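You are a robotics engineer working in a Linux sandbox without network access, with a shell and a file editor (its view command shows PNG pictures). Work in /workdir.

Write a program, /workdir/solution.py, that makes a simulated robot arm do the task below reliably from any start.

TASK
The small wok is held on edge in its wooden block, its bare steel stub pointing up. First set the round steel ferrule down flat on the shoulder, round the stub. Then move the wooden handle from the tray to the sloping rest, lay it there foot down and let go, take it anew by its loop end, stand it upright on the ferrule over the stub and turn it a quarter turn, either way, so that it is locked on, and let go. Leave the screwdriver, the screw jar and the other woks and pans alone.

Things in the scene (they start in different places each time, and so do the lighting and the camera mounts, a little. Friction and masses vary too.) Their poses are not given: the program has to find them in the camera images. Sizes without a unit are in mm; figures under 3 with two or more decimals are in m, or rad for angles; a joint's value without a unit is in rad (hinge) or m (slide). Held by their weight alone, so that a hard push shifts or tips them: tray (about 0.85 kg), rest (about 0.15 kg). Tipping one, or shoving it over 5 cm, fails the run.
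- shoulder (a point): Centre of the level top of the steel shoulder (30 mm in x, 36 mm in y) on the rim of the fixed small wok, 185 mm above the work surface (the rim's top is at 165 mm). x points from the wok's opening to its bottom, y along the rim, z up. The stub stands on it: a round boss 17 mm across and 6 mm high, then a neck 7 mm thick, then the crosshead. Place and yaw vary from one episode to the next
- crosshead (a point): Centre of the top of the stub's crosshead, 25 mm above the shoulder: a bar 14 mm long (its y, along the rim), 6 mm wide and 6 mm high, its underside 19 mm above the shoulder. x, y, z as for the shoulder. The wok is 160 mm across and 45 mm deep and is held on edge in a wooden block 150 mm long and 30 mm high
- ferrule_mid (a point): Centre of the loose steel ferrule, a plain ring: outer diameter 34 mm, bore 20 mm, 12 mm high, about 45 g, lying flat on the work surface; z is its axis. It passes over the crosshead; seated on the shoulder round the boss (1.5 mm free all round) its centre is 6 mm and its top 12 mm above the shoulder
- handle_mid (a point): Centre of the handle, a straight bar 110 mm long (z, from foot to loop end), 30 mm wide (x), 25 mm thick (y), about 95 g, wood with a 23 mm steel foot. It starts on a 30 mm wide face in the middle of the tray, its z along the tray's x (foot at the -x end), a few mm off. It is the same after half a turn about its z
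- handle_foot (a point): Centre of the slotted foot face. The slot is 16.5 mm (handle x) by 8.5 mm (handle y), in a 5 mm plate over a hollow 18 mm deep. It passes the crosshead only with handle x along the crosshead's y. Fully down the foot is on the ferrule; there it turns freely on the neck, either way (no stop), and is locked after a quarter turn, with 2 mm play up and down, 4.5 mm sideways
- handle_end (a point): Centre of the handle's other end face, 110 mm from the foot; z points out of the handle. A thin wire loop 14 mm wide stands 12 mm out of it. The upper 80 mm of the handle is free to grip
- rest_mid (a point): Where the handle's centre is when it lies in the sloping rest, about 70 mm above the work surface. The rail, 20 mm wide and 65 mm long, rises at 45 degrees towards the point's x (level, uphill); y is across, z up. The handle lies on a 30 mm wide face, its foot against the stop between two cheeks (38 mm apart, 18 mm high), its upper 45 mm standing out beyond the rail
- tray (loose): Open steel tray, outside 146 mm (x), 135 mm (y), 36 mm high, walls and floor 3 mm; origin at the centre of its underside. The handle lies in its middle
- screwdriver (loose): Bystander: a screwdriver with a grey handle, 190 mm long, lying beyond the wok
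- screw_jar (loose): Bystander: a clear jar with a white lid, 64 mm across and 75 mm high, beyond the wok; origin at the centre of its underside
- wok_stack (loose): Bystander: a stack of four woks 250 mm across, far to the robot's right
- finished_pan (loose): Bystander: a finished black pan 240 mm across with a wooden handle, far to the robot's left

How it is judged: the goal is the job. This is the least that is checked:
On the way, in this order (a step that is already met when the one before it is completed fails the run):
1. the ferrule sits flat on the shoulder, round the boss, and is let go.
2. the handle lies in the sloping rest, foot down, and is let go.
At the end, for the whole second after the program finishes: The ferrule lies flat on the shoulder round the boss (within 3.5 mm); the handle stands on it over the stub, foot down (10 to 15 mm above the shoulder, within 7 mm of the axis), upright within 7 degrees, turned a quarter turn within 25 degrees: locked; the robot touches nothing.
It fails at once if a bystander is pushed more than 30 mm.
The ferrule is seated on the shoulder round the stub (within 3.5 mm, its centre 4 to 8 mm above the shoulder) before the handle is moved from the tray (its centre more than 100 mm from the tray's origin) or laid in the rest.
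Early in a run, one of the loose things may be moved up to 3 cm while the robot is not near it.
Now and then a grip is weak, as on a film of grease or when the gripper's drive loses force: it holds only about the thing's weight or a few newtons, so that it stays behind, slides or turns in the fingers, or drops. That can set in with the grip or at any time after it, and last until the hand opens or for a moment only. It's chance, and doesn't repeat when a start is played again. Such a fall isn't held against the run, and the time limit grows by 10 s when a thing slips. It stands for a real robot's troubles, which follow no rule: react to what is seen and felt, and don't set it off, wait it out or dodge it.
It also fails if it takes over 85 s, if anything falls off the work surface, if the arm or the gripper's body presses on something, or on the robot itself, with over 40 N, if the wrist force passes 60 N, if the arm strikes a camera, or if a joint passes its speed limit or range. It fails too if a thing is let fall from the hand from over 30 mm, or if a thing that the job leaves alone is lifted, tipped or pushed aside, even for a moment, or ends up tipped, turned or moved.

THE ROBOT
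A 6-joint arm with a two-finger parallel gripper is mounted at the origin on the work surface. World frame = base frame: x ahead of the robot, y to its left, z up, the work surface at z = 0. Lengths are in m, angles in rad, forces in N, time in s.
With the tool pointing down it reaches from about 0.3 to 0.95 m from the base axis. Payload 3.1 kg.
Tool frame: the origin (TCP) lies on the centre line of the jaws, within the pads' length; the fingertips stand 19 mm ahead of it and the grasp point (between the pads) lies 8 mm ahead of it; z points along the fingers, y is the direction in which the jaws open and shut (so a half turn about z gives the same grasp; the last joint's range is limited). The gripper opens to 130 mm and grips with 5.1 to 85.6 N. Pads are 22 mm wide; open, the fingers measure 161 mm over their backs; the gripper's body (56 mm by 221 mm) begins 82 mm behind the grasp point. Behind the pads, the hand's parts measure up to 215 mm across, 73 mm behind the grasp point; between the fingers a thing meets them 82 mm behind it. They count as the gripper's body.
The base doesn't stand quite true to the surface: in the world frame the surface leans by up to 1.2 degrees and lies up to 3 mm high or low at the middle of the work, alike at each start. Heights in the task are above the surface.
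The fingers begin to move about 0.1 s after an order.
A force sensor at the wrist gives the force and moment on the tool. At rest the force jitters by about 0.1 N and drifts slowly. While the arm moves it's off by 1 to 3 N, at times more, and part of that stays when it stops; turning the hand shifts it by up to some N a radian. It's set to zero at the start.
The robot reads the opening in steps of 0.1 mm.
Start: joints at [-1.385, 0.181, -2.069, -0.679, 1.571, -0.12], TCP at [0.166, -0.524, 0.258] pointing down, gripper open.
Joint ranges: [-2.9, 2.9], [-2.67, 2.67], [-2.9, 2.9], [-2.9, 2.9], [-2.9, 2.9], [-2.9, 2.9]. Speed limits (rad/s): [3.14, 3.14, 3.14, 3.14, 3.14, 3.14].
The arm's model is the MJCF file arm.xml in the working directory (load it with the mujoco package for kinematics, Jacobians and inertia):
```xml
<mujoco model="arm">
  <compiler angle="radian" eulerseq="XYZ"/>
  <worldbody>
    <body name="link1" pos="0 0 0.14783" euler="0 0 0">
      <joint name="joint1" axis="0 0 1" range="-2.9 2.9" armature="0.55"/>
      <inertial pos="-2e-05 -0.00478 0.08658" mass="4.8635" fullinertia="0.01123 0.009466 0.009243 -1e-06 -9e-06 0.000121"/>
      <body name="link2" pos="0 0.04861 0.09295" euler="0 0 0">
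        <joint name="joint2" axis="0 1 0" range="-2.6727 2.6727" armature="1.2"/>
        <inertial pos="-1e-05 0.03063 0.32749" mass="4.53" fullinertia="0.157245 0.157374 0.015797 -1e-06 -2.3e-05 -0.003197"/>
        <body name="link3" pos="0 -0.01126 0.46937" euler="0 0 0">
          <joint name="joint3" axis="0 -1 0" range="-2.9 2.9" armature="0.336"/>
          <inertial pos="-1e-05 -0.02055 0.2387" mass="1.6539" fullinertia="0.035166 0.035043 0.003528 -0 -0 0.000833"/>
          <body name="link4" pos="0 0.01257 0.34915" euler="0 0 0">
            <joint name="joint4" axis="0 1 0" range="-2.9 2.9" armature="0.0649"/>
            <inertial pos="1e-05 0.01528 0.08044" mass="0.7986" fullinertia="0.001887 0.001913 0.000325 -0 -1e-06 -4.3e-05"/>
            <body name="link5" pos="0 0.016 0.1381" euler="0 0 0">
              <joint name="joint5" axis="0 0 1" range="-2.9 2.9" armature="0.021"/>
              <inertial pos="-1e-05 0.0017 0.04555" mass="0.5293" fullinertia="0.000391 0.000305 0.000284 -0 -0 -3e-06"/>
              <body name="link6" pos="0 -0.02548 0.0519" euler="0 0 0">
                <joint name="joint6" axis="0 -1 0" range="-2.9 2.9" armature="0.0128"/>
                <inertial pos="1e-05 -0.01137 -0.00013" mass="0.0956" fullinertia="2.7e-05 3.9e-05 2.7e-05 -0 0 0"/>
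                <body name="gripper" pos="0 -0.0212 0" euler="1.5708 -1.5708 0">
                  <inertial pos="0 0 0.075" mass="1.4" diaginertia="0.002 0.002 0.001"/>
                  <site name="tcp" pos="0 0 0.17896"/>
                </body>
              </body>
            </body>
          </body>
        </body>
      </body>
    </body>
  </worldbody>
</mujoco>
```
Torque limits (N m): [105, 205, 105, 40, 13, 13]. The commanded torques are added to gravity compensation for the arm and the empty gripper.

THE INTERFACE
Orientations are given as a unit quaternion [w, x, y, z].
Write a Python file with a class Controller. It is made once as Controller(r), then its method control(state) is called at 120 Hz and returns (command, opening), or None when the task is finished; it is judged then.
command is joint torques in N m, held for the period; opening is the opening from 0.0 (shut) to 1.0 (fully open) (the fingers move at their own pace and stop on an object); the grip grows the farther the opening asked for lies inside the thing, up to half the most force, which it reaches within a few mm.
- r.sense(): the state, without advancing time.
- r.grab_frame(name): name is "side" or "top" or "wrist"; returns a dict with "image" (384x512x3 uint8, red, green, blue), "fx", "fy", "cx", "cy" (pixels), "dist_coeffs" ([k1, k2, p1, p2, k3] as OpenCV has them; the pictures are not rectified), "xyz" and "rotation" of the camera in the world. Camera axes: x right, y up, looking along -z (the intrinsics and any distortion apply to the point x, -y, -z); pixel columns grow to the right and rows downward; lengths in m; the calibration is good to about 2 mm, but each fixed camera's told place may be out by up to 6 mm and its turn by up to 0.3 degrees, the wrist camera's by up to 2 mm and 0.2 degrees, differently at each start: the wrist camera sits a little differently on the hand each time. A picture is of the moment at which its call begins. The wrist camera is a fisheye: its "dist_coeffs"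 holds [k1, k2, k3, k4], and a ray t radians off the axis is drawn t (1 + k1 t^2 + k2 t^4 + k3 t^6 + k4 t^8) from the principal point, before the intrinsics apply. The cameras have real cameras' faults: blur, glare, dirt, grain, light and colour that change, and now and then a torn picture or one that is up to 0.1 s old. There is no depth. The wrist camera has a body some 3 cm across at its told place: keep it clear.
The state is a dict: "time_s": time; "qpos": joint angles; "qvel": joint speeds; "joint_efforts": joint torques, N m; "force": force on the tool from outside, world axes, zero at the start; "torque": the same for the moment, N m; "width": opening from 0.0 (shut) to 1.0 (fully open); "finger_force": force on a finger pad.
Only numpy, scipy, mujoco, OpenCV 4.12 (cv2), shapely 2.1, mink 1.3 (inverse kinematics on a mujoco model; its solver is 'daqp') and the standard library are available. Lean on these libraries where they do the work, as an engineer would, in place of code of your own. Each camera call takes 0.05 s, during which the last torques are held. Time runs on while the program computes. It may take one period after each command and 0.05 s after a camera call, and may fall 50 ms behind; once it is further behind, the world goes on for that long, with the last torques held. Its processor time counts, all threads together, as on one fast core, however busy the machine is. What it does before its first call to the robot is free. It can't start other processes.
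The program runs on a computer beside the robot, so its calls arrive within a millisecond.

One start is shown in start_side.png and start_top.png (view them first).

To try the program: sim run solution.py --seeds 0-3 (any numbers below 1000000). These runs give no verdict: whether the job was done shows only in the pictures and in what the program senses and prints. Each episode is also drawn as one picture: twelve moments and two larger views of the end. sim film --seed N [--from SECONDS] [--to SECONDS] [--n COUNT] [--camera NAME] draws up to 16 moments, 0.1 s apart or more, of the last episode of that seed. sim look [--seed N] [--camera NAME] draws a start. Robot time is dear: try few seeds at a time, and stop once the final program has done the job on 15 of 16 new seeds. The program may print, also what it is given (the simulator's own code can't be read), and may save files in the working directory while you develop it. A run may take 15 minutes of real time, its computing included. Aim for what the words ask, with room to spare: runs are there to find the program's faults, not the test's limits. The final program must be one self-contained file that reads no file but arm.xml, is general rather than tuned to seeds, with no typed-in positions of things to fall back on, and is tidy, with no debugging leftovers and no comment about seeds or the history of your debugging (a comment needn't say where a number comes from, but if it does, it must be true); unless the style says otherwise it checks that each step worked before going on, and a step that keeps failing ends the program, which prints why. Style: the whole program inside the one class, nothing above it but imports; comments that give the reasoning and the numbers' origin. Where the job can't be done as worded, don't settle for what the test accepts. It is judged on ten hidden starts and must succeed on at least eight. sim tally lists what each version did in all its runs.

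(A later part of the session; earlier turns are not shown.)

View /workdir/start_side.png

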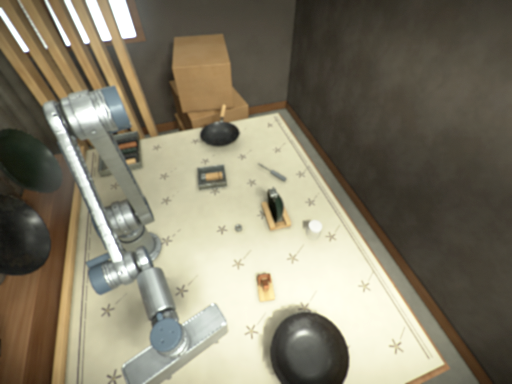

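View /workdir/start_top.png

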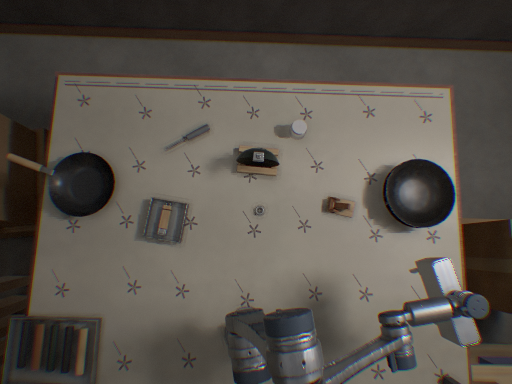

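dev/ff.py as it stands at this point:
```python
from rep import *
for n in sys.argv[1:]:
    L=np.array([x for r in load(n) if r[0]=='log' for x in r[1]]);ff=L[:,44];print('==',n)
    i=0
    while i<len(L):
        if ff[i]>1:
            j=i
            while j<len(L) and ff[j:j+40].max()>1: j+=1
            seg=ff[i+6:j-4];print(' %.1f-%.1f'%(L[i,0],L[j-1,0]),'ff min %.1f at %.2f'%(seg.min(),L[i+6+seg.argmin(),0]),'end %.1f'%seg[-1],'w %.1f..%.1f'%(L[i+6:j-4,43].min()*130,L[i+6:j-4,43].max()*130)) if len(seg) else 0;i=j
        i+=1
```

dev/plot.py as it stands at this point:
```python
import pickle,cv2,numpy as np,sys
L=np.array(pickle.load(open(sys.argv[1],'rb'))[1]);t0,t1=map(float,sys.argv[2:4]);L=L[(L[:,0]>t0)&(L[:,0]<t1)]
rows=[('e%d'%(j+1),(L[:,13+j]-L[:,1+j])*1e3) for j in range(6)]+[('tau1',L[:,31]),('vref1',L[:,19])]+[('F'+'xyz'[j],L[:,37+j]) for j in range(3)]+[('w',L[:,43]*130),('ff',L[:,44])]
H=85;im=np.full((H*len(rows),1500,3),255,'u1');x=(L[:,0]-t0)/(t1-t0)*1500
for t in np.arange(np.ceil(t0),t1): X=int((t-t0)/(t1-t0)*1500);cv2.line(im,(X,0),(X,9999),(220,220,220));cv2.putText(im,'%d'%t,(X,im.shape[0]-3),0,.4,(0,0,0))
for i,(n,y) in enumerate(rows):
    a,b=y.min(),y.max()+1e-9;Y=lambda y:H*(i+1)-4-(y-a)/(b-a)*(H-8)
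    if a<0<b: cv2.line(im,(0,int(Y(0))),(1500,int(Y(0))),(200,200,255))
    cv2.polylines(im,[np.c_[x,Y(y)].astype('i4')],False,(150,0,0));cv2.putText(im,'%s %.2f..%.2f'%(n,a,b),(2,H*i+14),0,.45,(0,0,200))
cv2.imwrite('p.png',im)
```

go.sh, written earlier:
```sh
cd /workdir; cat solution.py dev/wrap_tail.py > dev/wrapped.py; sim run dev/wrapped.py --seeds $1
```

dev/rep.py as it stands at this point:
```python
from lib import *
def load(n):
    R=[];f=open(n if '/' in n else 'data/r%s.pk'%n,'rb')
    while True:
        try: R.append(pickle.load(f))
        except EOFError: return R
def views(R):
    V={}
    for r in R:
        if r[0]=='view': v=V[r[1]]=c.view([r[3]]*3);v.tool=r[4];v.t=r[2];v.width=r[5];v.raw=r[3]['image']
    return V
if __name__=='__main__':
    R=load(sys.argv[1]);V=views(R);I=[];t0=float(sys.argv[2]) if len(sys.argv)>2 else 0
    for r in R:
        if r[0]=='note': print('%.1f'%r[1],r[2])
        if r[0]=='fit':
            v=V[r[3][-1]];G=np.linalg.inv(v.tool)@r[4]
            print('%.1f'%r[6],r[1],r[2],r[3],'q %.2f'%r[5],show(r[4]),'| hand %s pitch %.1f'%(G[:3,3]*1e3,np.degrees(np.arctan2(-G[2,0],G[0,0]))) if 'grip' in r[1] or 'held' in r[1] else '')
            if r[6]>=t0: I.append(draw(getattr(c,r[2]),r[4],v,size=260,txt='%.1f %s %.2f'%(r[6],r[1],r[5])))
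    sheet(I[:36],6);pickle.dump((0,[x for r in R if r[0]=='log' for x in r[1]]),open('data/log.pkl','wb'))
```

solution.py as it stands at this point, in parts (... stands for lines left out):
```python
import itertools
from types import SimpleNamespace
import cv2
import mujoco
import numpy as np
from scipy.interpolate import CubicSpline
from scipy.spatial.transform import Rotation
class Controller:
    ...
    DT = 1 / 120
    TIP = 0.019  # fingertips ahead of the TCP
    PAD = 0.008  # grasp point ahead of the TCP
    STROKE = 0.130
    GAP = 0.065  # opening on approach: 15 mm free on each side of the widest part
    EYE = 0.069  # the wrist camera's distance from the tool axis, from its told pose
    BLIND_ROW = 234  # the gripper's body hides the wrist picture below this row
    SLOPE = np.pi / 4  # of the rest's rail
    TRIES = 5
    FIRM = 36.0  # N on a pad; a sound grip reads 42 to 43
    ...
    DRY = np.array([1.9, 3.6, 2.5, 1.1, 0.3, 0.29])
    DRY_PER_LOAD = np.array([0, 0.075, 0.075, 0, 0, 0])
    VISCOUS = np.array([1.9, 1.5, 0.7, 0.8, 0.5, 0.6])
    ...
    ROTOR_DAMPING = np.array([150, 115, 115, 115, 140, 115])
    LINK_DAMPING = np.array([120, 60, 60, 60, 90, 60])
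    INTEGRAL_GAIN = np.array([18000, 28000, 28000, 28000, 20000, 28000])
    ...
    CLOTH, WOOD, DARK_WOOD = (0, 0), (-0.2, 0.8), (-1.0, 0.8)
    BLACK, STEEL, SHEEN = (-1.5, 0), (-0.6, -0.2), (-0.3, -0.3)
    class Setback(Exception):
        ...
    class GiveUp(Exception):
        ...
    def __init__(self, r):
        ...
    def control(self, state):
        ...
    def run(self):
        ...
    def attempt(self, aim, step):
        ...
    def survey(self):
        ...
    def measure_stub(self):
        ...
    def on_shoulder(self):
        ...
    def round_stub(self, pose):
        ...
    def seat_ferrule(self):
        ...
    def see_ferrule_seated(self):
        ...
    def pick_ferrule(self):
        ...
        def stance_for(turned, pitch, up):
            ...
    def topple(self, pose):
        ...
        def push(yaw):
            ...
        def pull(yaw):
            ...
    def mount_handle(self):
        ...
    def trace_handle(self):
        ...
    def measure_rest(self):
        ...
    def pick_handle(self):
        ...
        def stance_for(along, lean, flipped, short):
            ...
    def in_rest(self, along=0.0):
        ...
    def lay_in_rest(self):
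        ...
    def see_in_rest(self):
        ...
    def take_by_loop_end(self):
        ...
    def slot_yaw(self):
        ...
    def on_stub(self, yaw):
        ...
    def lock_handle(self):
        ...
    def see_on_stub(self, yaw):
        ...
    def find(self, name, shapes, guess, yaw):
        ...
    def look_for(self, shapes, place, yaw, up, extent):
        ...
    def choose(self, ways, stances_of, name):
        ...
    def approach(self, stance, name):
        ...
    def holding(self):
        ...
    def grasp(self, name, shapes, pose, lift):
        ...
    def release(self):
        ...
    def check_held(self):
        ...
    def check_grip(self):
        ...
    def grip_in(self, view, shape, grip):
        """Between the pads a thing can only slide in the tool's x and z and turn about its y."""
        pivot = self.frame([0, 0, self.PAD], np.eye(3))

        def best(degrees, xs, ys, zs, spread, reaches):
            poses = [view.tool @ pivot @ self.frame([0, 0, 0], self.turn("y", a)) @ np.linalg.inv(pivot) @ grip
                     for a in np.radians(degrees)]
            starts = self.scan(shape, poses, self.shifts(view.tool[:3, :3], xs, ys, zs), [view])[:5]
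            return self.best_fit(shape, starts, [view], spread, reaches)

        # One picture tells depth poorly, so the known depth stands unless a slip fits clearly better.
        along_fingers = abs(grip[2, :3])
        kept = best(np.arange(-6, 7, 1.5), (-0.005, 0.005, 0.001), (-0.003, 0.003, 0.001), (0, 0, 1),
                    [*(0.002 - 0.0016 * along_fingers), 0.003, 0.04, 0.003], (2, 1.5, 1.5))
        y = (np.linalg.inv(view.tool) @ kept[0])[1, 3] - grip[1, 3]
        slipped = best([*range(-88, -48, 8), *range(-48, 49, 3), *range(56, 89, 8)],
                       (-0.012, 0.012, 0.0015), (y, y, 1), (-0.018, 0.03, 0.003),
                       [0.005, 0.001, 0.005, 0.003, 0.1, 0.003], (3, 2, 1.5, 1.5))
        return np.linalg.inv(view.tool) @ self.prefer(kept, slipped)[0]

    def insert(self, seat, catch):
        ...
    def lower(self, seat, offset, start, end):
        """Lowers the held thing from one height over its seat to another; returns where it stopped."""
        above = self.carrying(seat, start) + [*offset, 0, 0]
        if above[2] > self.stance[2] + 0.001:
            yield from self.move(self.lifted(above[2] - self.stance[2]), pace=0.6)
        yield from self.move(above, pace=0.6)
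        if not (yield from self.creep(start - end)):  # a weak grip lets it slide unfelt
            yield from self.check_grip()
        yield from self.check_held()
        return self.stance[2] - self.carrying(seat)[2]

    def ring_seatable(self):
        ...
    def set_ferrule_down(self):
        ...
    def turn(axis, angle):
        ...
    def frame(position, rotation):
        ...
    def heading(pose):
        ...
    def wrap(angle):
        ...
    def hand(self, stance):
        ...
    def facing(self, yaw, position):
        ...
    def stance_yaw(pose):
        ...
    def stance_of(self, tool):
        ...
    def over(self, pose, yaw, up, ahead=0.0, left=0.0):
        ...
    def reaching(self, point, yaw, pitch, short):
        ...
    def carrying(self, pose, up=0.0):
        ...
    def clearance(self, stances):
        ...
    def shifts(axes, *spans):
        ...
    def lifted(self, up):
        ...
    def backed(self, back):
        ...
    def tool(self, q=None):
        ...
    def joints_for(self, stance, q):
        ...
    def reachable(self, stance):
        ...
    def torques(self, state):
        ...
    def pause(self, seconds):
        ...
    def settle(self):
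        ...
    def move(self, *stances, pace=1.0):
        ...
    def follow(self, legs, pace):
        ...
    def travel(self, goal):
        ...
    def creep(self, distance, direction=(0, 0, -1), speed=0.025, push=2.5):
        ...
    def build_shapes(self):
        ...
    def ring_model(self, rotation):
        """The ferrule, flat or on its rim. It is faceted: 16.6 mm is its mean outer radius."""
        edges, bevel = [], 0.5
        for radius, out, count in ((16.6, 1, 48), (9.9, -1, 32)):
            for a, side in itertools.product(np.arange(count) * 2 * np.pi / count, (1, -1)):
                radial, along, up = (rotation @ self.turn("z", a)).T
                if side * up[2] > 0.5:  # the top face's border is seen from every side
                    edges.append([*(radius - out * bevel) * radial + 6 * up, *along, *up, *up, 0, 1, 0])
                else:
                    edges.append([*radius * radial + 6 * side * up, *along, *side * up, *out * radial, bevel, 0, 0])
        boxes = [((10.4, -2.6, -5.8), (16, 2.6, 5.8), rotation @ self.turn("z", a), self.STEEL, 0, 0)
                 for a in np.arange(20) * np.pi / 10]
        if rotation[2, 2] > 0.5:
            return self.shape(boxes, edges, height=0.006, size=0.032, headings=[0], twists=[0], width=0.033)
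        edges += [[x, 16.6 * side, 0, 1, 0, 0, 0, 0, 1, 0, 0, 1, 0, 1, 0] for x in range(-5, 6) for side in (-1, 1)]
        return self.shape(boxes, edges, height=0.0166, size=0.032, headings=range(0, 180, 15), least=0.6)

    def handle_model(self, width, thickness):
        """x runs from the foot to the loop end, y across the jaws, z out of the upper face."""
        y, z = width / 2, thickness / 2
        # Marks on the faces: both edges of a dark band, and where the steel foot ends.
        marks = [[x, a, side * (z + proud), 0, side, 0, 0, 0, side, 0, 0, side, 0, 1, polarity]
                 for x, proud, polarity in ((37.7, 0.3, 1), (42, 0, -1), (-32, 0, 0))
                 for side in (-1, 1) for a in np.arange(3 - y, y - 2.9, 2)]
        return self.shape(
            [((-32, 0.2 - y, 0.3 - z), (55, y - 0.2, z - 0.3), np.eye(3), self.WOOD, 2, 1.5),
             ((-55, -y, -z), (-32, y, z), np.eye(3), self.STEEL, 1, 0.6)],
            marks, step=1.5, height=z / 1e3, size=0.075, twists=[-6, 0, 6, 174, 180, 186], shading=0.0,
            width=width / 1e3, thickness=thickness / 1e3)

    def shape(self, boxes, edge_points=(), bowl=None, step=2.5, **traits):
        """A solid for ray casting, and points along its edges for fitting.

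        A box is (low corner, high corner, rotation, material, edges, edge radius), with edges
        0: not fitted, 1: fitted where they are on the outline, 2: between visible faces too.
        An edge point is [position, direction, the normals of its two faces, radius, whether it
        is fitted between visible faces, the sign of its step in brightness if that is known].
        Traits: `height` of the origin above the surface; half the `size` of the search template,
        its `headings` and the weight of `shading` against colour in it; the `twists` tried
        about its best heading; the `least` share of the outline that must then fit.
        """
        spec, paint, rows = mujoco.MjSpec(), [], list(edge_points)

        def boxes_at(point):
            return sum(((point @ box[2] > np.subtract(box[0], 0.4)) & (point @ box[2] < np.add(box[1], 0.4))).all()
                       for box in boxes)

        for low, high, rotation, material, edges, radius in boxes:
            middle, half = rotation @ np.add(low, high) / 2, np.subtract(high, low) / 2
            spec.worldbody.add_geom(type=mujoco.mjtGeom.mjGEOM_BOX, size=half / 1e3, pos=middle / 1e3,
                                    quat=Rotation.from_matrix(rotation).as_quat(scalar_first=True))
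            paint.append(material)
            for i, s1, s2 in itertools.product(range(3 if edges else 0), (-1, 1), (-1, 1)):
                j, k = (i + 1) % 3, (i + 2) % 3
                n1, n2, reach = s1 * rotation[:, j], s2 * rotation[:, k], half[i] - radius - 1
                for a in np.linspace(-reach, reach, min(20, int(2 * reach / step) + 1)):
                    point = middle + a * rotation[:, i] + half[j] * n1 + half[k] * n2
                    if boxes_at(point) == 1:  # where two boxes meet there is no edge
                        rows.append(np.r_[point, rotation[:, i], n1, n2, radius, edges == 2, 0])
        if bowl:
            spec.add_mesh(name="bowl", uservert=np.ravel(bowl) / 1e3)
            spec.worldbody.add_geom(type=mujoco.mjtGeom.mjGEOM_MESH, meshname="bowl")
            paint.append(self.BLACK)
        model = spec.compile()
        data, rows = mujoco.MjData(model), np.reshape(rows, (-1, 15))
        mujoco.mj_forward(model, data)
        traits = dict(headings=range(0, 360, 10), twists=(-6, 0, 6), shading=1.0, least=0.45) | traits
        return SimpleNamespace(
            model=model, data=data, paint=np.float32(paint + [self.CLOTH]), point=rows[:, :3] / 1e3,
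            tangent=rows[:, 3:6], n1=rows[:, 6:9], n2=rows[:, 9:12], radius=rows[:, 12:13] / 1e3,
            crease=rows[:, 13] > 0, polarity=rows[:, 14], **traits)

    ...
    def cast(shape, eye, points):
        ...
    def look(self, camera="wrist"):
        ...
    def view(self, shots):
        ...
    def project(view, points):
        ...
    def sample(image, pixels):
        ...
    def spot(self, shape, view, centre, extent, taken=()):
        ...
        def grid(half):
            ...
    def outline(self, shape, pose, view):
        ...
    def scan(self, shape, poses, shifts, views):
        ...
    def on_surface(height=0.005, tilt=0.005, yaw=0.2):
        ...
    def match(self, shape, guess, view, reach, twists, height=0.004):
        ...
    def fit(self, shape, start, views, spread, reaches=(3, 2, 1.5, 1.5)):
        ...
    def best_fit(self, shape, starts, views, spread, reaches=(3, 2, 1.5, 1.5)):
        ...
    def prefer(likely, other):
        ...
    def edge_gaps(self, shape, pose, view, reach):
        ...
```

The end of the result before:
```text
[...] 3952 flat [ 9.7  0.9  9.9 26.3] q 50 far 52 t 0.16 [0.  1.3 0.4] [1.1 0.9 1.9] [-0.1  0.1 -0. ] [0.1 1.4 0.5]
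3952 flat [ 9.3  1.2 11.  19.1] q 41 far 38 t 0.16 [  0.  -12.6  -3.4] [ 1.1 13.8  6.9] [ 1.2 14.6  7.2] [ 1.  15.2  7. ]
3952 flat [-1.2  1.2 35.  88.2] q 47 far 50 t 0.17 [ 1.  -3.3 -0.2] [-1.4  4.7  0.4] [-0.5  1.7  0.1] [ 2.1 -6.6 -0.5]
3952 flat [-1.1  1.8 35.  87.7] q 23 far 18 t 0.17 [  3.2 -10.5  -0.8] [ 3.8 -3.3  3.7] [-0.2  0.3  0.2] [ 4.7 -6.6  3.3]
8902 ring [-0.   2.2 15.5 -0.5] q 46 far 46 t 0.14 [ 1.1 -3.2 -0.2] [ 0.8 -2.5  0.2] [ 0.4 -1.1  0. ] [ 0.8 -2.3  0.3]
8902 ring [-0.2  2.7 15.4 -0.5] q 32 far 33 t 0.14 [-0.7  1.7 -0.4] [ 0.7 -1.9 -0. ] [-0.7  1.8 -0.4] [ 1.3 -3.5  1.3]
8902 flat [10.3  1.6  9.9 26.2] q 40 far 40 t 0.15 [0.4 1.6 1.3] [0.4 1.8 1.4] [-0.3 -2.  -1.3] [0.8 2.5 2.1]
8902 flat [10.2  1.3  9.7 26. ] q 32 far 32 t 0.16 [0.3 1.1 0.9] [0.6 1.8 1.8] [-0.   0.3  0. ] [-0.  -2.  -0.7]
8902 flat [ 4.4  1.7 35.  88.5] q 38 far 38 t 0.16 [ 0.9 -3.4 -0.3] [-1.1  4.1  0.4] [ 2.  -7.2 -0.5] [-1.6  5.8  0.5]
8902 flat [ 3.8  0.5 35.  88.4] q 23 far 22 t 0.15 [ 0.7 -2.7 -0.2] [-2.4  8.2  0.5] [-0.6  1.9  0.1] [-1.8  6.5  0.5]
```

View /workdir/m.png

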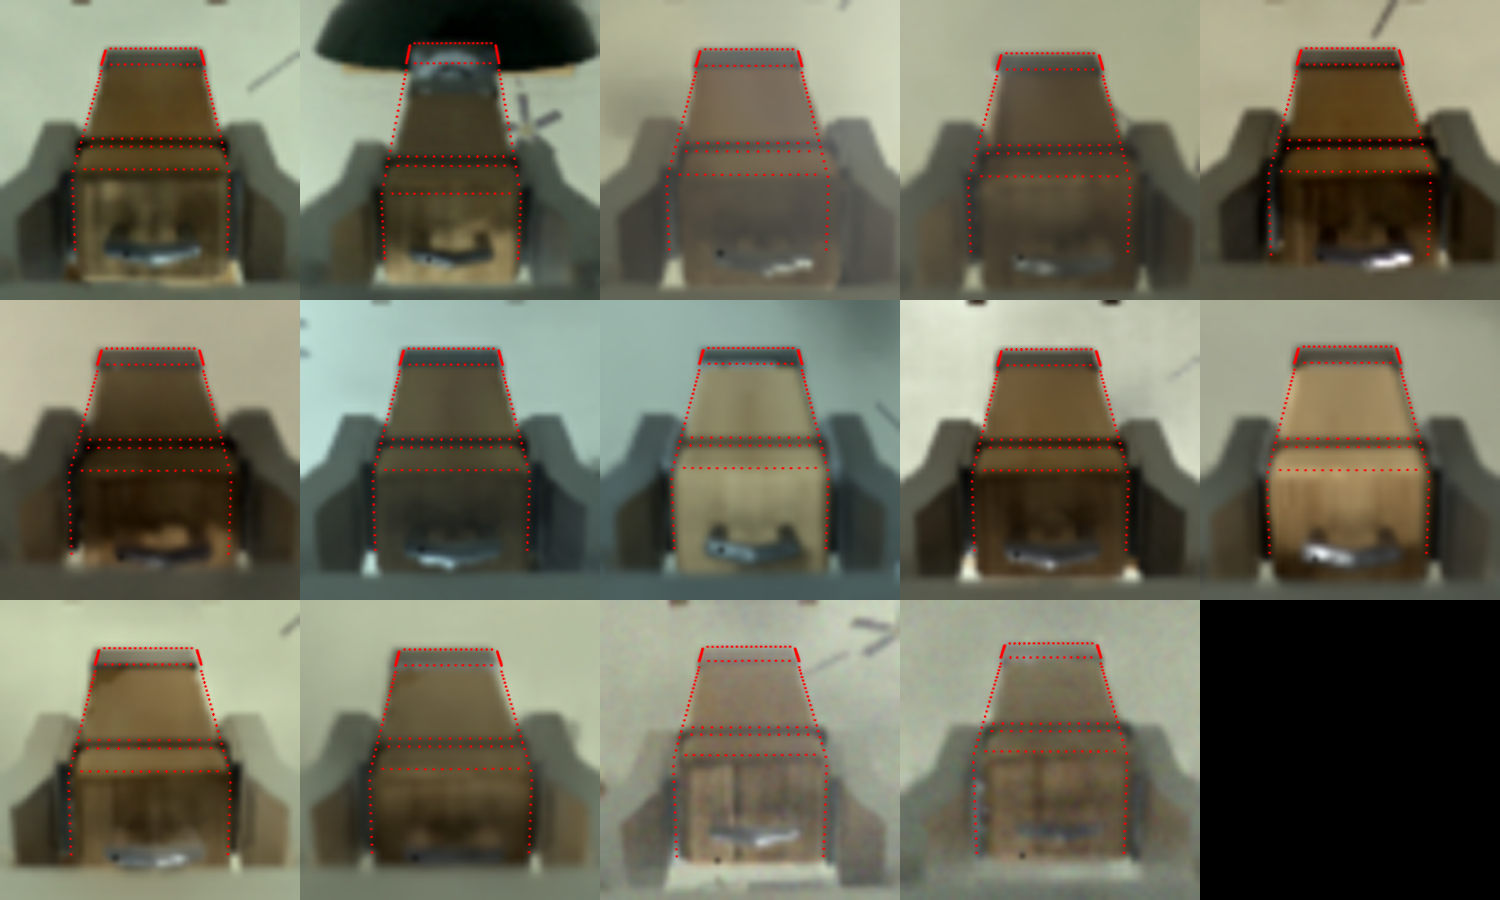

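```bash
cd /workdir; cat > dev/ytest.py <<'E'
from rep import *
I=[]
for n in '0227 7690 2114 4306 3952 8902'.split():
    R=load(n);V=views(R);F=[r for r in R if r[0]=='fit' and r[1]=='check_grip'];v=V[F[-1][3][0]];s=c.flat_handle
    G=c.grip_in(v,s,c.frame([0,0,.035],c.turn('y',np.pi/2)*[1,-1,-1]))
    P,q=c.fit(s,v.tool@G,[v],[.0004,.003,.002,.03,.04,.03]);H=np.linalg.inv(v.tool)@P
    print(n,'ring y %.1f mid y %.1f'%tuple((np.linalg.inv(V[f[3][0]].tool)@f[4])[1,3]*1e3 for f in (F[1],F[-3])),'foot',(G@[-.055,0,0,1])[:3]*1e3,'free',(H@[-.055,0,0,1])[:3]*1e3,np.degrees(Rotation.from_matrix(G[:3,:3].T@H[:3,:3]).as_rotvec()),v.width*130)
    I.append(draw(s,v.tool@G,v,520,h=24))
sheet(I,3)
E
python dev/ytest.py
```

View /workdir/m.png

```text
0227 ring y 1.7 mid y 1.6 foot [-4.6  0.3 89.9] free [-4.6 -0.1 89.8] [ 0.5  0.  -0.6] 29.996318453750575
7690 ring y 1.7 mid y 1.9 foot [-3.1  0.4 89.9] free [-3.  -0.1 89.8] [ 0.3 -0.1 -0.3] 29.858720662678323
2114 ring y 1.0 mid y 0.3 foot [-3.5  0.5 90. ] free [-3.4  0.6 90.1] [-0.2 -0.   0.1] 29.721122871606074
4306 ring y 1.4 mid y 1.1 foot [-2.5  1.  90. ] free [-2.4  0.9 90. ] [ 0.3 -0.3 -0.1] 29.721122871606074
3952 ring y 0.6 mid y 1.3 foot [-3.3  1.7 89.9] free [-3.1 -0.  89.9] [ 0.4 -0.3 -1.1] 29.858720662678323
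8902 ring y 2.5 mid y 1.5 foot [ 2.3  0.5 89.9] free [ 2.1  1.  89.9] [1.  0.1 0.3] 29.721122871606074
```

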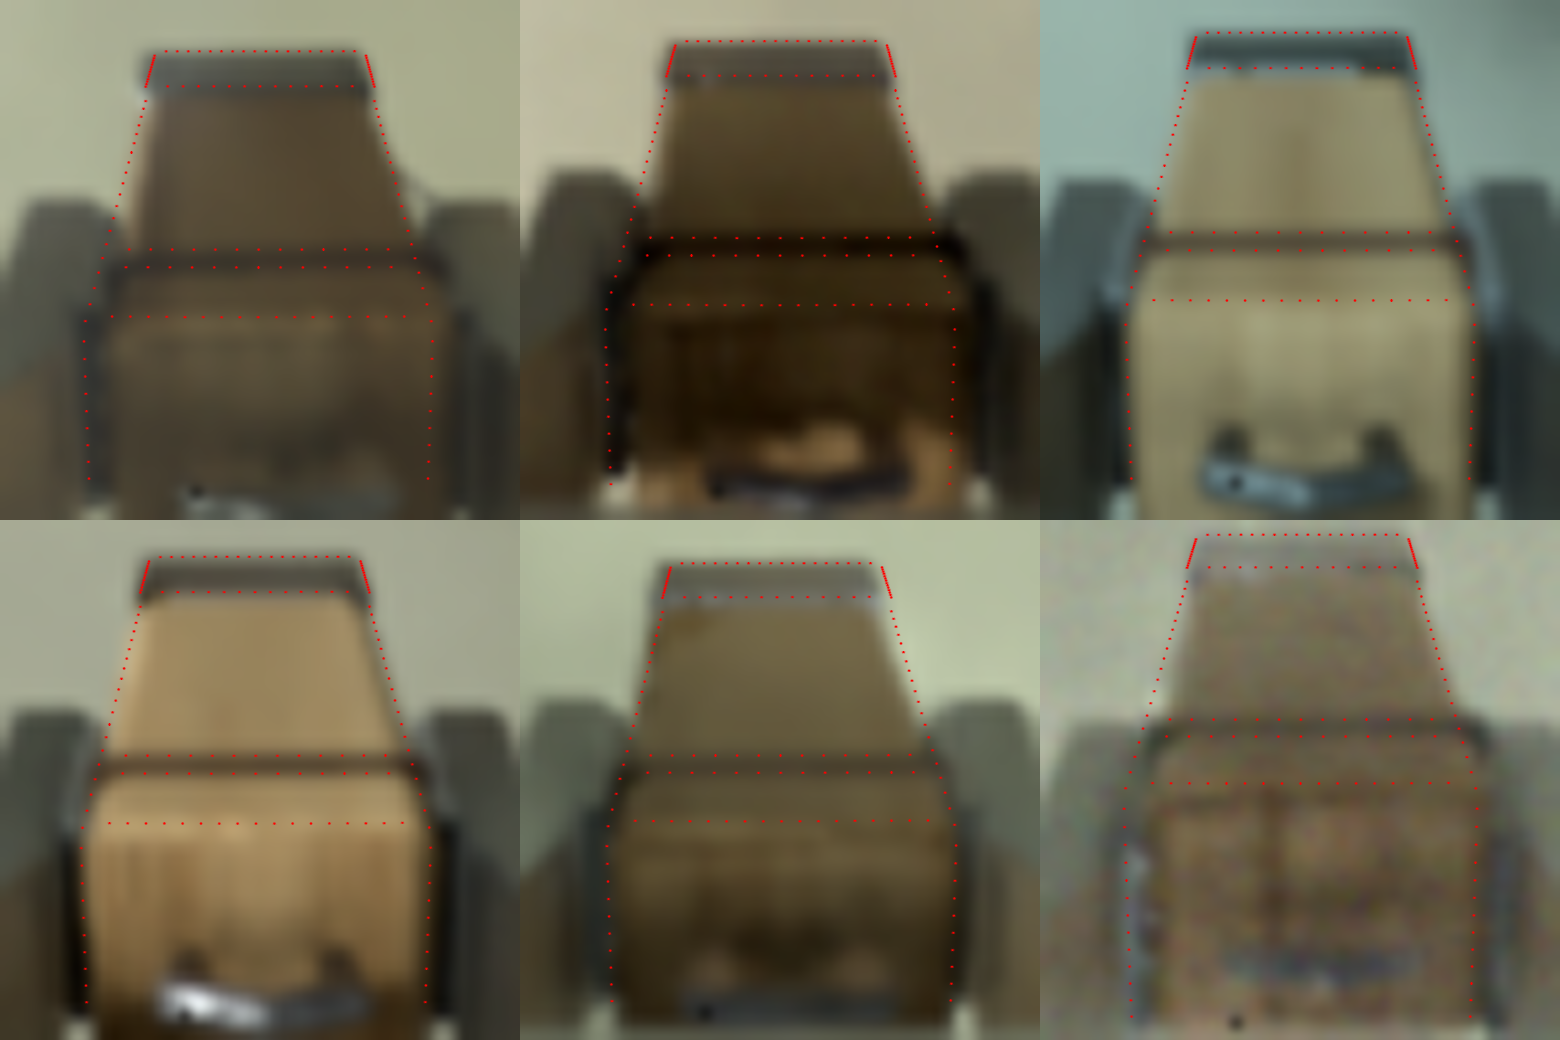

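```bash
cd /workdir; python - <<'E'
exec(open('dev/ed.py').read())
rep('''        return np.linalg.inv(view.tool) @ self.prefer(kept, slipped)[0]
''','''        pose = self.prefer(kept, slipped)[0]
        if shape is not self.ring and abs(pose[:3, 0] @ view.tool[:3, 2]) > 0.8:
            # Held by its end, the handle may sit a degree askew: the foot's own edges place the foot.
            pose = self.fit(shape.foot, pose, [view], [1e-4, 0.002, 0.002, 1e-4, 1e-4, 1e-4], (2, 1.5, 1.5))[0]
        return np.linalg.inv(view.tool) @ pose
''')
between("        return self.shape(\n            [((-32, 0.2","    def shape(self",'''        steel = ((-55, -y, -z), (-32, y, z), np.eye(3), self.STEEL, 1, 0.6)

        def wood(end):
            return (-32, 0.2 - y, 0.3 - z), (end, y - 0.2, z - 0.3), np.eye(3), self.WOOD, 2, 2.2

        foot = self.shape([steel, wood(-28)], step=1.2)
        return self.shape([steel, wood(55)], marks, step=1.5, height=z / 1e3, size=0.075, shading=0.0,
                          twists=[-6, 0, 6, 174, 180, 186], width=width / 1e3, thickness=thickness / 1e3, foot=foot)

''')
rep('''        def wood(end):
            return (-32, 0.2 - y, 0.3 - z), (end, y - 0.2, z - 0.3), np.eye(3), self.WOOD, 2, 2.2

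        foot = self.shape([steel, wood(-28)], step=1.2)
        return self.shape([steel, wood(55)],''','''        wood = ((-32, 0.2 - y, 0.3 - z), (55, y - 0.2, z - 0.3), np.eye(3), self.WOOD)
        foot = self.shape([steel, (*wood, 0, 0)], step=1.2)
        return self.shape([steel, (*wood, 2, 2.2)],''')
rep("self.STEEL, 1, 0.6)\n\n","self.STEEL, 1, 0.6)\n")
rep("[*(0.002 - 0.0016 * along_fingers), 0.003, 0.04, 0.003]","[*(0.002 - 0.0016 * along_fingers), 0.005, 0.04, 0.01]")
rep('''        if not (yield from self.creep(start - end)):  # a weak grip lets it slide unfelt
            yield from self.check_grip()
        yield from self.check_held()
''','''        touched = yield from self.creep(start - end)
        yield from self.check_held()
        if not touched:  # a weak grip lets the thing be pushed up unfelt: see how far
            view = yield from self.look()
            shape, pose = self.held.shape, view.tool @ self.held.grip
            starts = self.scan(shape, [pose], self.shifts(np.eye(3), (0, 0, 1), (0, 0, 1), (0, 0.03, 0.001)), [view])
            self.held.grip = np.linalg.inv(view.tool) @ starts[0]
''')
save()
s=open('dev/wrap_tail.py').read()
a=s.index("    def _name");b=s.index("    def view")
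s=s[:a]+"    def _name(s,shape): return ([k for k,v in vars(s).items() if v is shape and k!='handle_shape']+['x'])[0]\n"+s[b:]
a=s.index("    def creep")
s=s[:a]+'''    def best_fit(s,shape,starts,views,*a,**k):
        s._depth+=1;r=super().best_fit(shape,starts,views,*a,**k);s._depth-=1;s._rec('best',shape,views,r);return r
    def grip_in(s,view,shape,grip):
        s._depth+=1;g=super().grip_in(view,shape,grip);q=s.fit(shape,view.tool@g,[view],[1e-6]*6,(1.5,))[1];s._depth-=1;s._rec('g',shape,[view],(view.tool@g,q));return g
    def creep(s,*a,**k):
        import sys
        who=sys._getframe(1).f_code.co_name;z=s.stance[2];r=yield from super().creep(*a,**k);s._put('note',s.state['time_s'],'creep %s %s went %.1f at %s'%(who,r,(z-s.stance[2])*1e3,s.tool()[:3,3]*1e3));return r
    def lower(s,*a,**k):
        r=yield from super().lower(*a,**k);s._put('note',s.state['time_s'],'lower %s short %.1f'%(np.array(a[1])*1e3,r*1e3));print('  lower %.1f'%(r*1e3));return r
    def control(s,st):
        try: o=super().control(st)
        except Exception:
            import traceback;print(traceback.format_exc());o=None
        if o is None: s._put('log',s._log);return None
        s._log.append(np.r_[st['time_s'],st['qpos'],st['qvel'],s.q_ref,s.v_ref,s.a_ref,o[0],st['force'],st['torque'],st['width'],st['finger_force']]);return o
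'''
open('dev/wrap_tail.py','w').write(s)
s=open('dev/rep.py').read()
s=s.replace("            v=V[r[3][-1]];","            if r[1]=='look_for' and r[5]<.45: continue\n            v=V[r[3][-1]];")
open('dev/rep.py','w').write(s)
E
python dev/ytest.py; bash dev/go.sh 2,5,7,8
```

```text
0227 ring y 1.7 mid y 1.6 foot [-4.7 -0.3 89.9] free [-4.6 -0.1 89.9] [ 0.4 -0.  -0.4] 29.996318453750575
7690 ring y 1.7 mid y 1.9 foot [-3.2 -0.3 89.8] free [-3.  -0.1 89.8] [ 0.2 -0.  -0.1] 29.858720662678323
2114 ring y 1.0 mid y 0.3 foot [-3.5  0.3 90. ] free [-3.3  0.6 90.1] [-0.1  0.  -0. ] 29.721122871606074
4306 ring y 1.4 mid y 1.1 foot [-2.4  0.7 90. ] free [-2.4  0.9 90.1] [ 0.2 -0.2 -0.1] 29.721122871606074
3952 ring y 0.6 mid y 1.3 foot [-3.   0.2 90. ] free [-3.2 -0.2 89.9] [-0.2 -0.  -0.6] 29.858720662678323
8902 ring y 2.5 mid y 1.5 foot [ 2.1  0.7 89.9] free [ 2.   1.1 89.9] [1.1 0.1 0.2] 29.721122871606074
seed 2: ran (53.13 s, 2.86 s of it while the program computed)
  peaks (forces smoothed over 0.04 s; joint_speed as a share of its limit): {'wrist_N': 6.09, 'joint_speed': 0.68}
  printed:
    data/r0227.pk
      lower 2.1
      lower 2.0
    Done at 51.7 s: the handle is locked on.
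seed 5: ran (57.18 s, 3.08 s of it while the program computed)
  peaks (forces smoothed over 0.04 s; joint_speed as a share of its limit): {'wrist_N': 6.54, 'joint_speed': 0.69}
  printed:
    data/r7690.pk
      lower 2.4
      lower 4.4
      lower 17.3
      lower 0.1
    Done at 55.7 s: the handle is locked on.
seed 7: ran (50.91 s, 3.01 s of it while the program computed)
  peaks (forces smoothed over 0.04 s; joint_speed as a share of its limit): {'wrist_N': 7.14, 'joint_speed': 0.69}
  printed:
    data/r2114.pk
      lower 1.3
      lower 0.4
    Done at 49.5 s: the handle is locked on.
seed 8: ran (64.65 s, 4.22 s of it while the program computed)
  peaks (forces smoothed over 0.04 s; joint_speed as a share of its limit): {'wrist_N': 7.84, 'joint_speed': 0.68}
  printed:
    data/r2066.pk
      lower 0.1
    35.7 s, trying to stand the handle on the stub: the handle does not lie in the rest
      lower 1.1
    Done at 63.2 s: the handle is locked on.
seed 2 drawn, picture: /workdir/pics/film_14_2.png
seed 5 drawn, picture: /workdir/pics/film_14_5.png
seed 7 drawn, picture: /workdir/pics/film_14_7.png
seed 8 drawn, picture: /workdir/pics/film_14_8.png
4 run
```

```bash
cd /workdir; python dev/rep.py 7690 |cut -c1-160; python dev/ff.py 7690 2066 0227 2114; python dev/rep.py 2066 22 | tail -n +12|cut -c1-160;  python dev/plot.py data/log.pkl 24 46
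```

View /workdir/m.png

View /workdir/p.png

```text
3.9 measure_stub wok_shape [1] q 0.86 [628.4  61.3 182.4] [-0. -0. -8.] 
4.7 measure_stub wok_shape [1, 2] q 0.83 [628.5  61.2 181.5] [-0.  -0.1 -8.4] 
5.3 measure_stub wok_shape [1, 2, 3] q 0.86 [628.5  61.3 181.7] [-0.  -0.2 -8.6] 
6.0 measure_stub wok_shape [1, 2, 3, 4] q 0.80 [628.5  61.2 181.2] [-0.2 -0.3 -8.4] 
7.5 look_for ring [5] q 0.77 [455.6 -16.8   5.7] [-0. -0.  0.] 
7.5 look_for ring_on_rim [5] q 0.59 [354.4  58.3  16.5] [ 0.   0.  84.9] 
8.3 pick_ferrule ring [5, 6] q 0.74 [455.7 -17.    4.2] [ 0.   0.  -8.4] 
9.6 creep pick_ferrule True went 9.0 at [455.9 -17.   17.2]
10.6 check_grip ring [7] q 0.82 [455.5 -18.7  28.9] [-0.   0.1 -8.4] | hand [ 0.3  1.8 14.6] pitch -0.1
12.4 check_grip ring [8] q 0.81 [549.4  72.7 230. ] [-0.   0.1 -8.4] | hand [ 0.4  1.8 14.6] pitch -0.2
15.4 creep lower True went 40.6 at [628.5  63.1 204.3]
15.4 lower [0. 0. 0.] short 2.4
17.8 see_ferrule_seated ring [10] q 0.77 [628.3  61.2 190.8] [ 0.  -0.  -8.4] 
17.8 see_ferrule_seated ring [9, 10] q 0.69 [628.2  61.1 189.1] [-0.3 -0.1 -8.4] 
19.9 look_for rest_shape [11] q 0.78 [ 372.8 -257.2   71.4] [   0.    -0.  -129.7] 
19.9 look_for rest_shape [11] q 0.46 [ 387.9 -238.5   68.6] [-0.   0.  49.8] 
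20.7 measure_rest rest_shape [11, 12] q 0.76 [ 372.6 -257.2   71.1] [   0.1   -0.1 -129.6] 
22.6 look_for flat_handle [13] q 0.92 [389.9 296.3   6.7] [ -0.   -0.  -25.4] 
22.6 look_for flat_handle [13] q 0.58 [413.1 285.3   9.4] [  0.   -0.  -24.8] 
22.6 look_for flat_handle [13] q 0.64 [374.1 303.5   8.5] [ -0.   -0.  154.5] 
22.6 look_for flat_handle [13] q 0.45 [424.2 280.1   9.4] [  0.    0.  -24.8] 
23.6 pick_handle flat_handle [13, 14] q 0.80 [389.6 296.3   7.9] [ -0.   -0.3 -25.3] 
25.2 creep approach False went 11.1 at [385.2 298.4  20.8]
26.3 check_grip flat_handle [15] q 0.67 [389.1 295.3  52.4] [ -0.   -1.  -25.4] | hand [10.1  1.1 10.1] pitch 25.7
29.5 check_grip flat_handle [16] q 0.71 [ 337.5 -189.2  101.2] [  -0.2  -45.5 -129.2] | hand [10.3  1.5 10. ] pitch 26.3
29.5 lay_in_rest rest_shape [16] q 0.67 [ 372.9 -257.1   71.1] [   0.1   -0.1 -129.8] 
32.1 creep lay_in_rest True went 11.9 at [ 382.1 -249.    78.1]
34.6 see_in_rest flat_handle [17] q 0.65 [ 371.2 -257.3   71.3] [   0.9  -44.9 -130.7] 
34.6 see_in_rest flat_handle [17, 18] q 0.63 [ 371.4 -256.9   71.3] [   1.5  -44.3 -131.5] 
34.6 see_in_rest flat_handle [17, 18] q 0.64 [ 368.6 -256.4   83. ] [   6.5  -45.3 -135.2] 
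38.1 creep approach False went 8.6 at [ 355.  -275.5   95.5]
39.2 check_grip flat_handle [19] q 0.56 [ 368.8 -257.   104.1] [   0.1  -46.2 -131.5] | hand [ 2.5  1.8 34.9] pitch 91.2
42.6 check_grip flat_handle [20] q 0.78 [547.4  74.3 279.2] [ -0.5 -86.5  -8. ] | hand [ 0.5  0.6 34.9] pitch 87.8
45.0 creep lower True went 26.6 at [626.9  62.1 287.5]
45.0 lower [0. 0. 0.] short 4.4
46.4 creep lower True went 3.2 at [627.6  68.1 300.3]
46.4 lower [1.  6.4 0. ] short 17.3
47.8 check_grip flat_handle [21] q 0.75 [548.3  72.7 279. ] [-134.1  -89.7  125.7] | hand [-0.7  0.5 39.2] pitch 88.0
50.4 creep lower True went 30.9 at [628.1  61.8 287.5]
50.4 lower [0. 0. 0.] short 0.1
52.9 creep lock_handle True went 0.7 at [627.9  62.2 287.6]
55.7 see_on_stub flat_handle [22, 23] q 0.69 [628.8  66.2 249.4] [-57.2 -89.6 136.2] 
== 7690
 9.5-9.6 ff min 0.0 at 9.58 end 0.0 w 64.9..64.9
 10.0-15.5 ff min 42.8 at 15.23 end 42.8 w 33.2..33.2
 25.5-32.2 ff min 42.6 at 31.99 end 42.6 w 29.7..29.7
 38.4-53.0 ff min 42.5 at 44.89 end 42.5 w 29.7..29.7
== 2066
 10.3-10.6 ff min 0.0 at 10.32 end 2.9 w 64.9..64.9
 11.0-16.8 ff min 42.8 at 13.99 end 42.8 w 32.9..32.9
 26.4-33.7 ff min 42.6 at 33.51 end 42.6 w 29.7..29.7
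 39.1-44.1 ff min 42.7 at 40.42 end 42.7 w 29.7..29.7
 50.0-60.0 ff min 42.6 at 53.38 end 42.6 w 29.7..29.7
== 0227
 9.5-9.9 ff min 0.0 at 9.62 end 2.9 w 64.9..64.9
 10.2-15.6 ff min 42.8 at 13.12 end 42.8 w 32.2..32.2
 26.6-33.4 ff min 42.6 at 28.98 end 42.7 w 29.7..29.7
 39.8-48.9 ff min 42.4 at 46.17 end 42.4 w 29.9..29.9
== 2114
 9.7-9.8 ff min 0.0 at 9.78 end 0.0 w 64.9..64.9
 10.3-15.7 ff min 42.8 at 12.97 end 42.8 w 32.2..32.2
 25.6-32.5 ff min 42.6 at 28.23 end 42.6 w 29.7..29.7
 38.1-46.9 ff min 42.6 at 40.68 end 42.6 w 29.7..29.7
13.6 check_grip ring [8] q 0.77 [522.7  63.8 231.5] [-0.   2.1 11.7] | hand [ 0.3  0.7 14.5] pitch 2.2
16.7 creep lower True went 42.9 at [601.2  81.1 203.4]
16.7 lower [0. 0. 0.] short 0.1
18.5 see_ferrule_seated ring [10] q 0.83 [601.6  80.2 192.6] [ 0.  -0.  11.7] 
18.5 see_ferrule_seated ring [9, 10] q 0.68 [601.7  80.3 189.9] [ 0.3 -0.2 11.7] 
20.9 look_for rest_shape [11] q 0.81 [ 379.3 -297.9   72.7] [   0.1   -0.1 -129.2] 
20.9 look_for rest_shape [11] q 0.52 [ 394.2 -279.    65.6] [ 0.   0.1 51.2] 
20.9 look_for rest_shape [11] q 0.46 [ 366.5 -314.3   70.9] [   0.    -0.  -129.5] 
21.7 measure_rest rest_shape [11, 12] q 0.77 [ 379.2 -297.9   73.1] [   0.2   -0.2 -129.1] 
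23.7 look_for flat_handle [13] q 0.94 [462.3 281.3   8. ] [-0.  -0.  -8.2] 
23.7 look_for flat_handle [13] q 0.65 [487.  277.9   7.4] [ 0. -0. -8.] 
23.7 look_for flat_handle [13] q 0.68 [445.5 283.8   7.2] [  0.   0. 172.] 
24.8 pick_handle flat_handle [13, 14] q 0.79 [462.3 281.7   8.9] [-0.  -0.2 -7.6] 
26.2 creep approach False went 11.1 at [457.5 282.3  21.7]
27.2 check_grip flat_handle [15] q 0.68 [462.1 281.2  53.7] [-0.  -1.2 -7.4] | hand [9.8 0.6 9.8] pitch 26.1
30.7 check_grip flat_handle [16] q 0.73 [ 341.8 -233.3  104.9] [  -0.4  -52.1 -128.6] | hand [14.   0.4  9.1] pitch 33.0
30.7 lay_in_rest rest_shape [16] q 0.65 [ 379.6 -297.4   73.1] [   0.2   -0.3 -128.6] 
32.1 check_grip flat_handle [17] q 0.70 [ 378.9 -298.   118. ] [  -0.3  -45.9 -128.9] | hand [14.4  0.4  9.4] pitch 33.7
33.6 creep lay_in_rest True went 12.5 at [ 389.3 -286.6   79.6]
35.7 see_in_rest flat_handle [18] q 0.64 [ 378.1 -298.6   73.2] [   3.3  -45.1 -129.5] 
35.7 see_in_rest flat_handle [18, 19] q 0.61 [ 378.4 -298.6   73.3] [   4.8  -44.7 -131.6] 
35.7 see_in_rest flat_handle [18, 19] q 0.72 [ 380.7 -294.9   73.3] [   2.   -38.3 -129.7] 
37.5 pick_handle flat_handle [20] q 0.68 [ 381.2 -294.6   74.8] [   1.6  -38.3 -129.2] 
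37.5 pick_handle flat_handle [20] q 0.60 [ 382.2 -293.    75.6] [   0.5  -34.5 -129.1] 
38.8 creep approach False went 11.9 at [ 388.5 -285.4   82. ]
39.9 check_grip flat_handle [21] q 0.67 [ 380.9 -293.6  119.3] [  -0.1  -37.6 -129. ] | hand [ 9.1  0.6 10.2] pitch 24.3
41.3 check_grip flat_handle [22] q 0.70 [ 343.6 -230.7  102.7] [  -0.3  -45.7 -128.8] | hand [ 9.1  0.6 10.3] pitch 24.8
41.3 lay_in_rest rest_shape [22] q 0.65 [ 379.7 -297.2   73.1] [   0.2   -0.3 -128.4] 
44.0 creep lay_in_rest True went 12.2 at [ 387.4 -289.3   80.1]
46.5 see_in_rest flat_handle [23] q 0.73 [ 378.5 -298.6   72.7] [   0.   -45.1 -128.9] 
46.5 see_in_rest flat_handle [23, 24] q 0.72 [ 378.7 -298.6   72.7] [   1.1  -44.7 -129.7] 
46.5 see_in_rest flat_handle [23, 24] q 0.78 [ 379.3 -298.2   72.6] [   2.8  -43.8 -130.1] 
49.7 creep approach False went 8.6 at [ 363.3 -317.2   97.1]
51.2 check_grip flat_handle [25] q 0.76 [ 378.5 -298.3  107.7] [   0.1  -43.4 -129.9] | hand [-0.3  0.3 34.8] pitch 88.4
54.8 check_grip flat_handle [26] q 0.67 [522.7  63.9 280.7] [ 51.7 -89.6 -40.1] | hand [-0.1  0.5 34.9] pitch 88.2
57.4 creep lower True went 29.9 at [599.9  80.5 285.7]
57.4 lower [0. 0. 0.] short 1.1
59.9 creep lock_handle True went 0.9 at [600.9  81.9 285.6]
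63.2 see_on_stub flat_handle [27, 28] q 0.64 [600.   82.7 250.2] [-179.4  -89.6  102. ]
```

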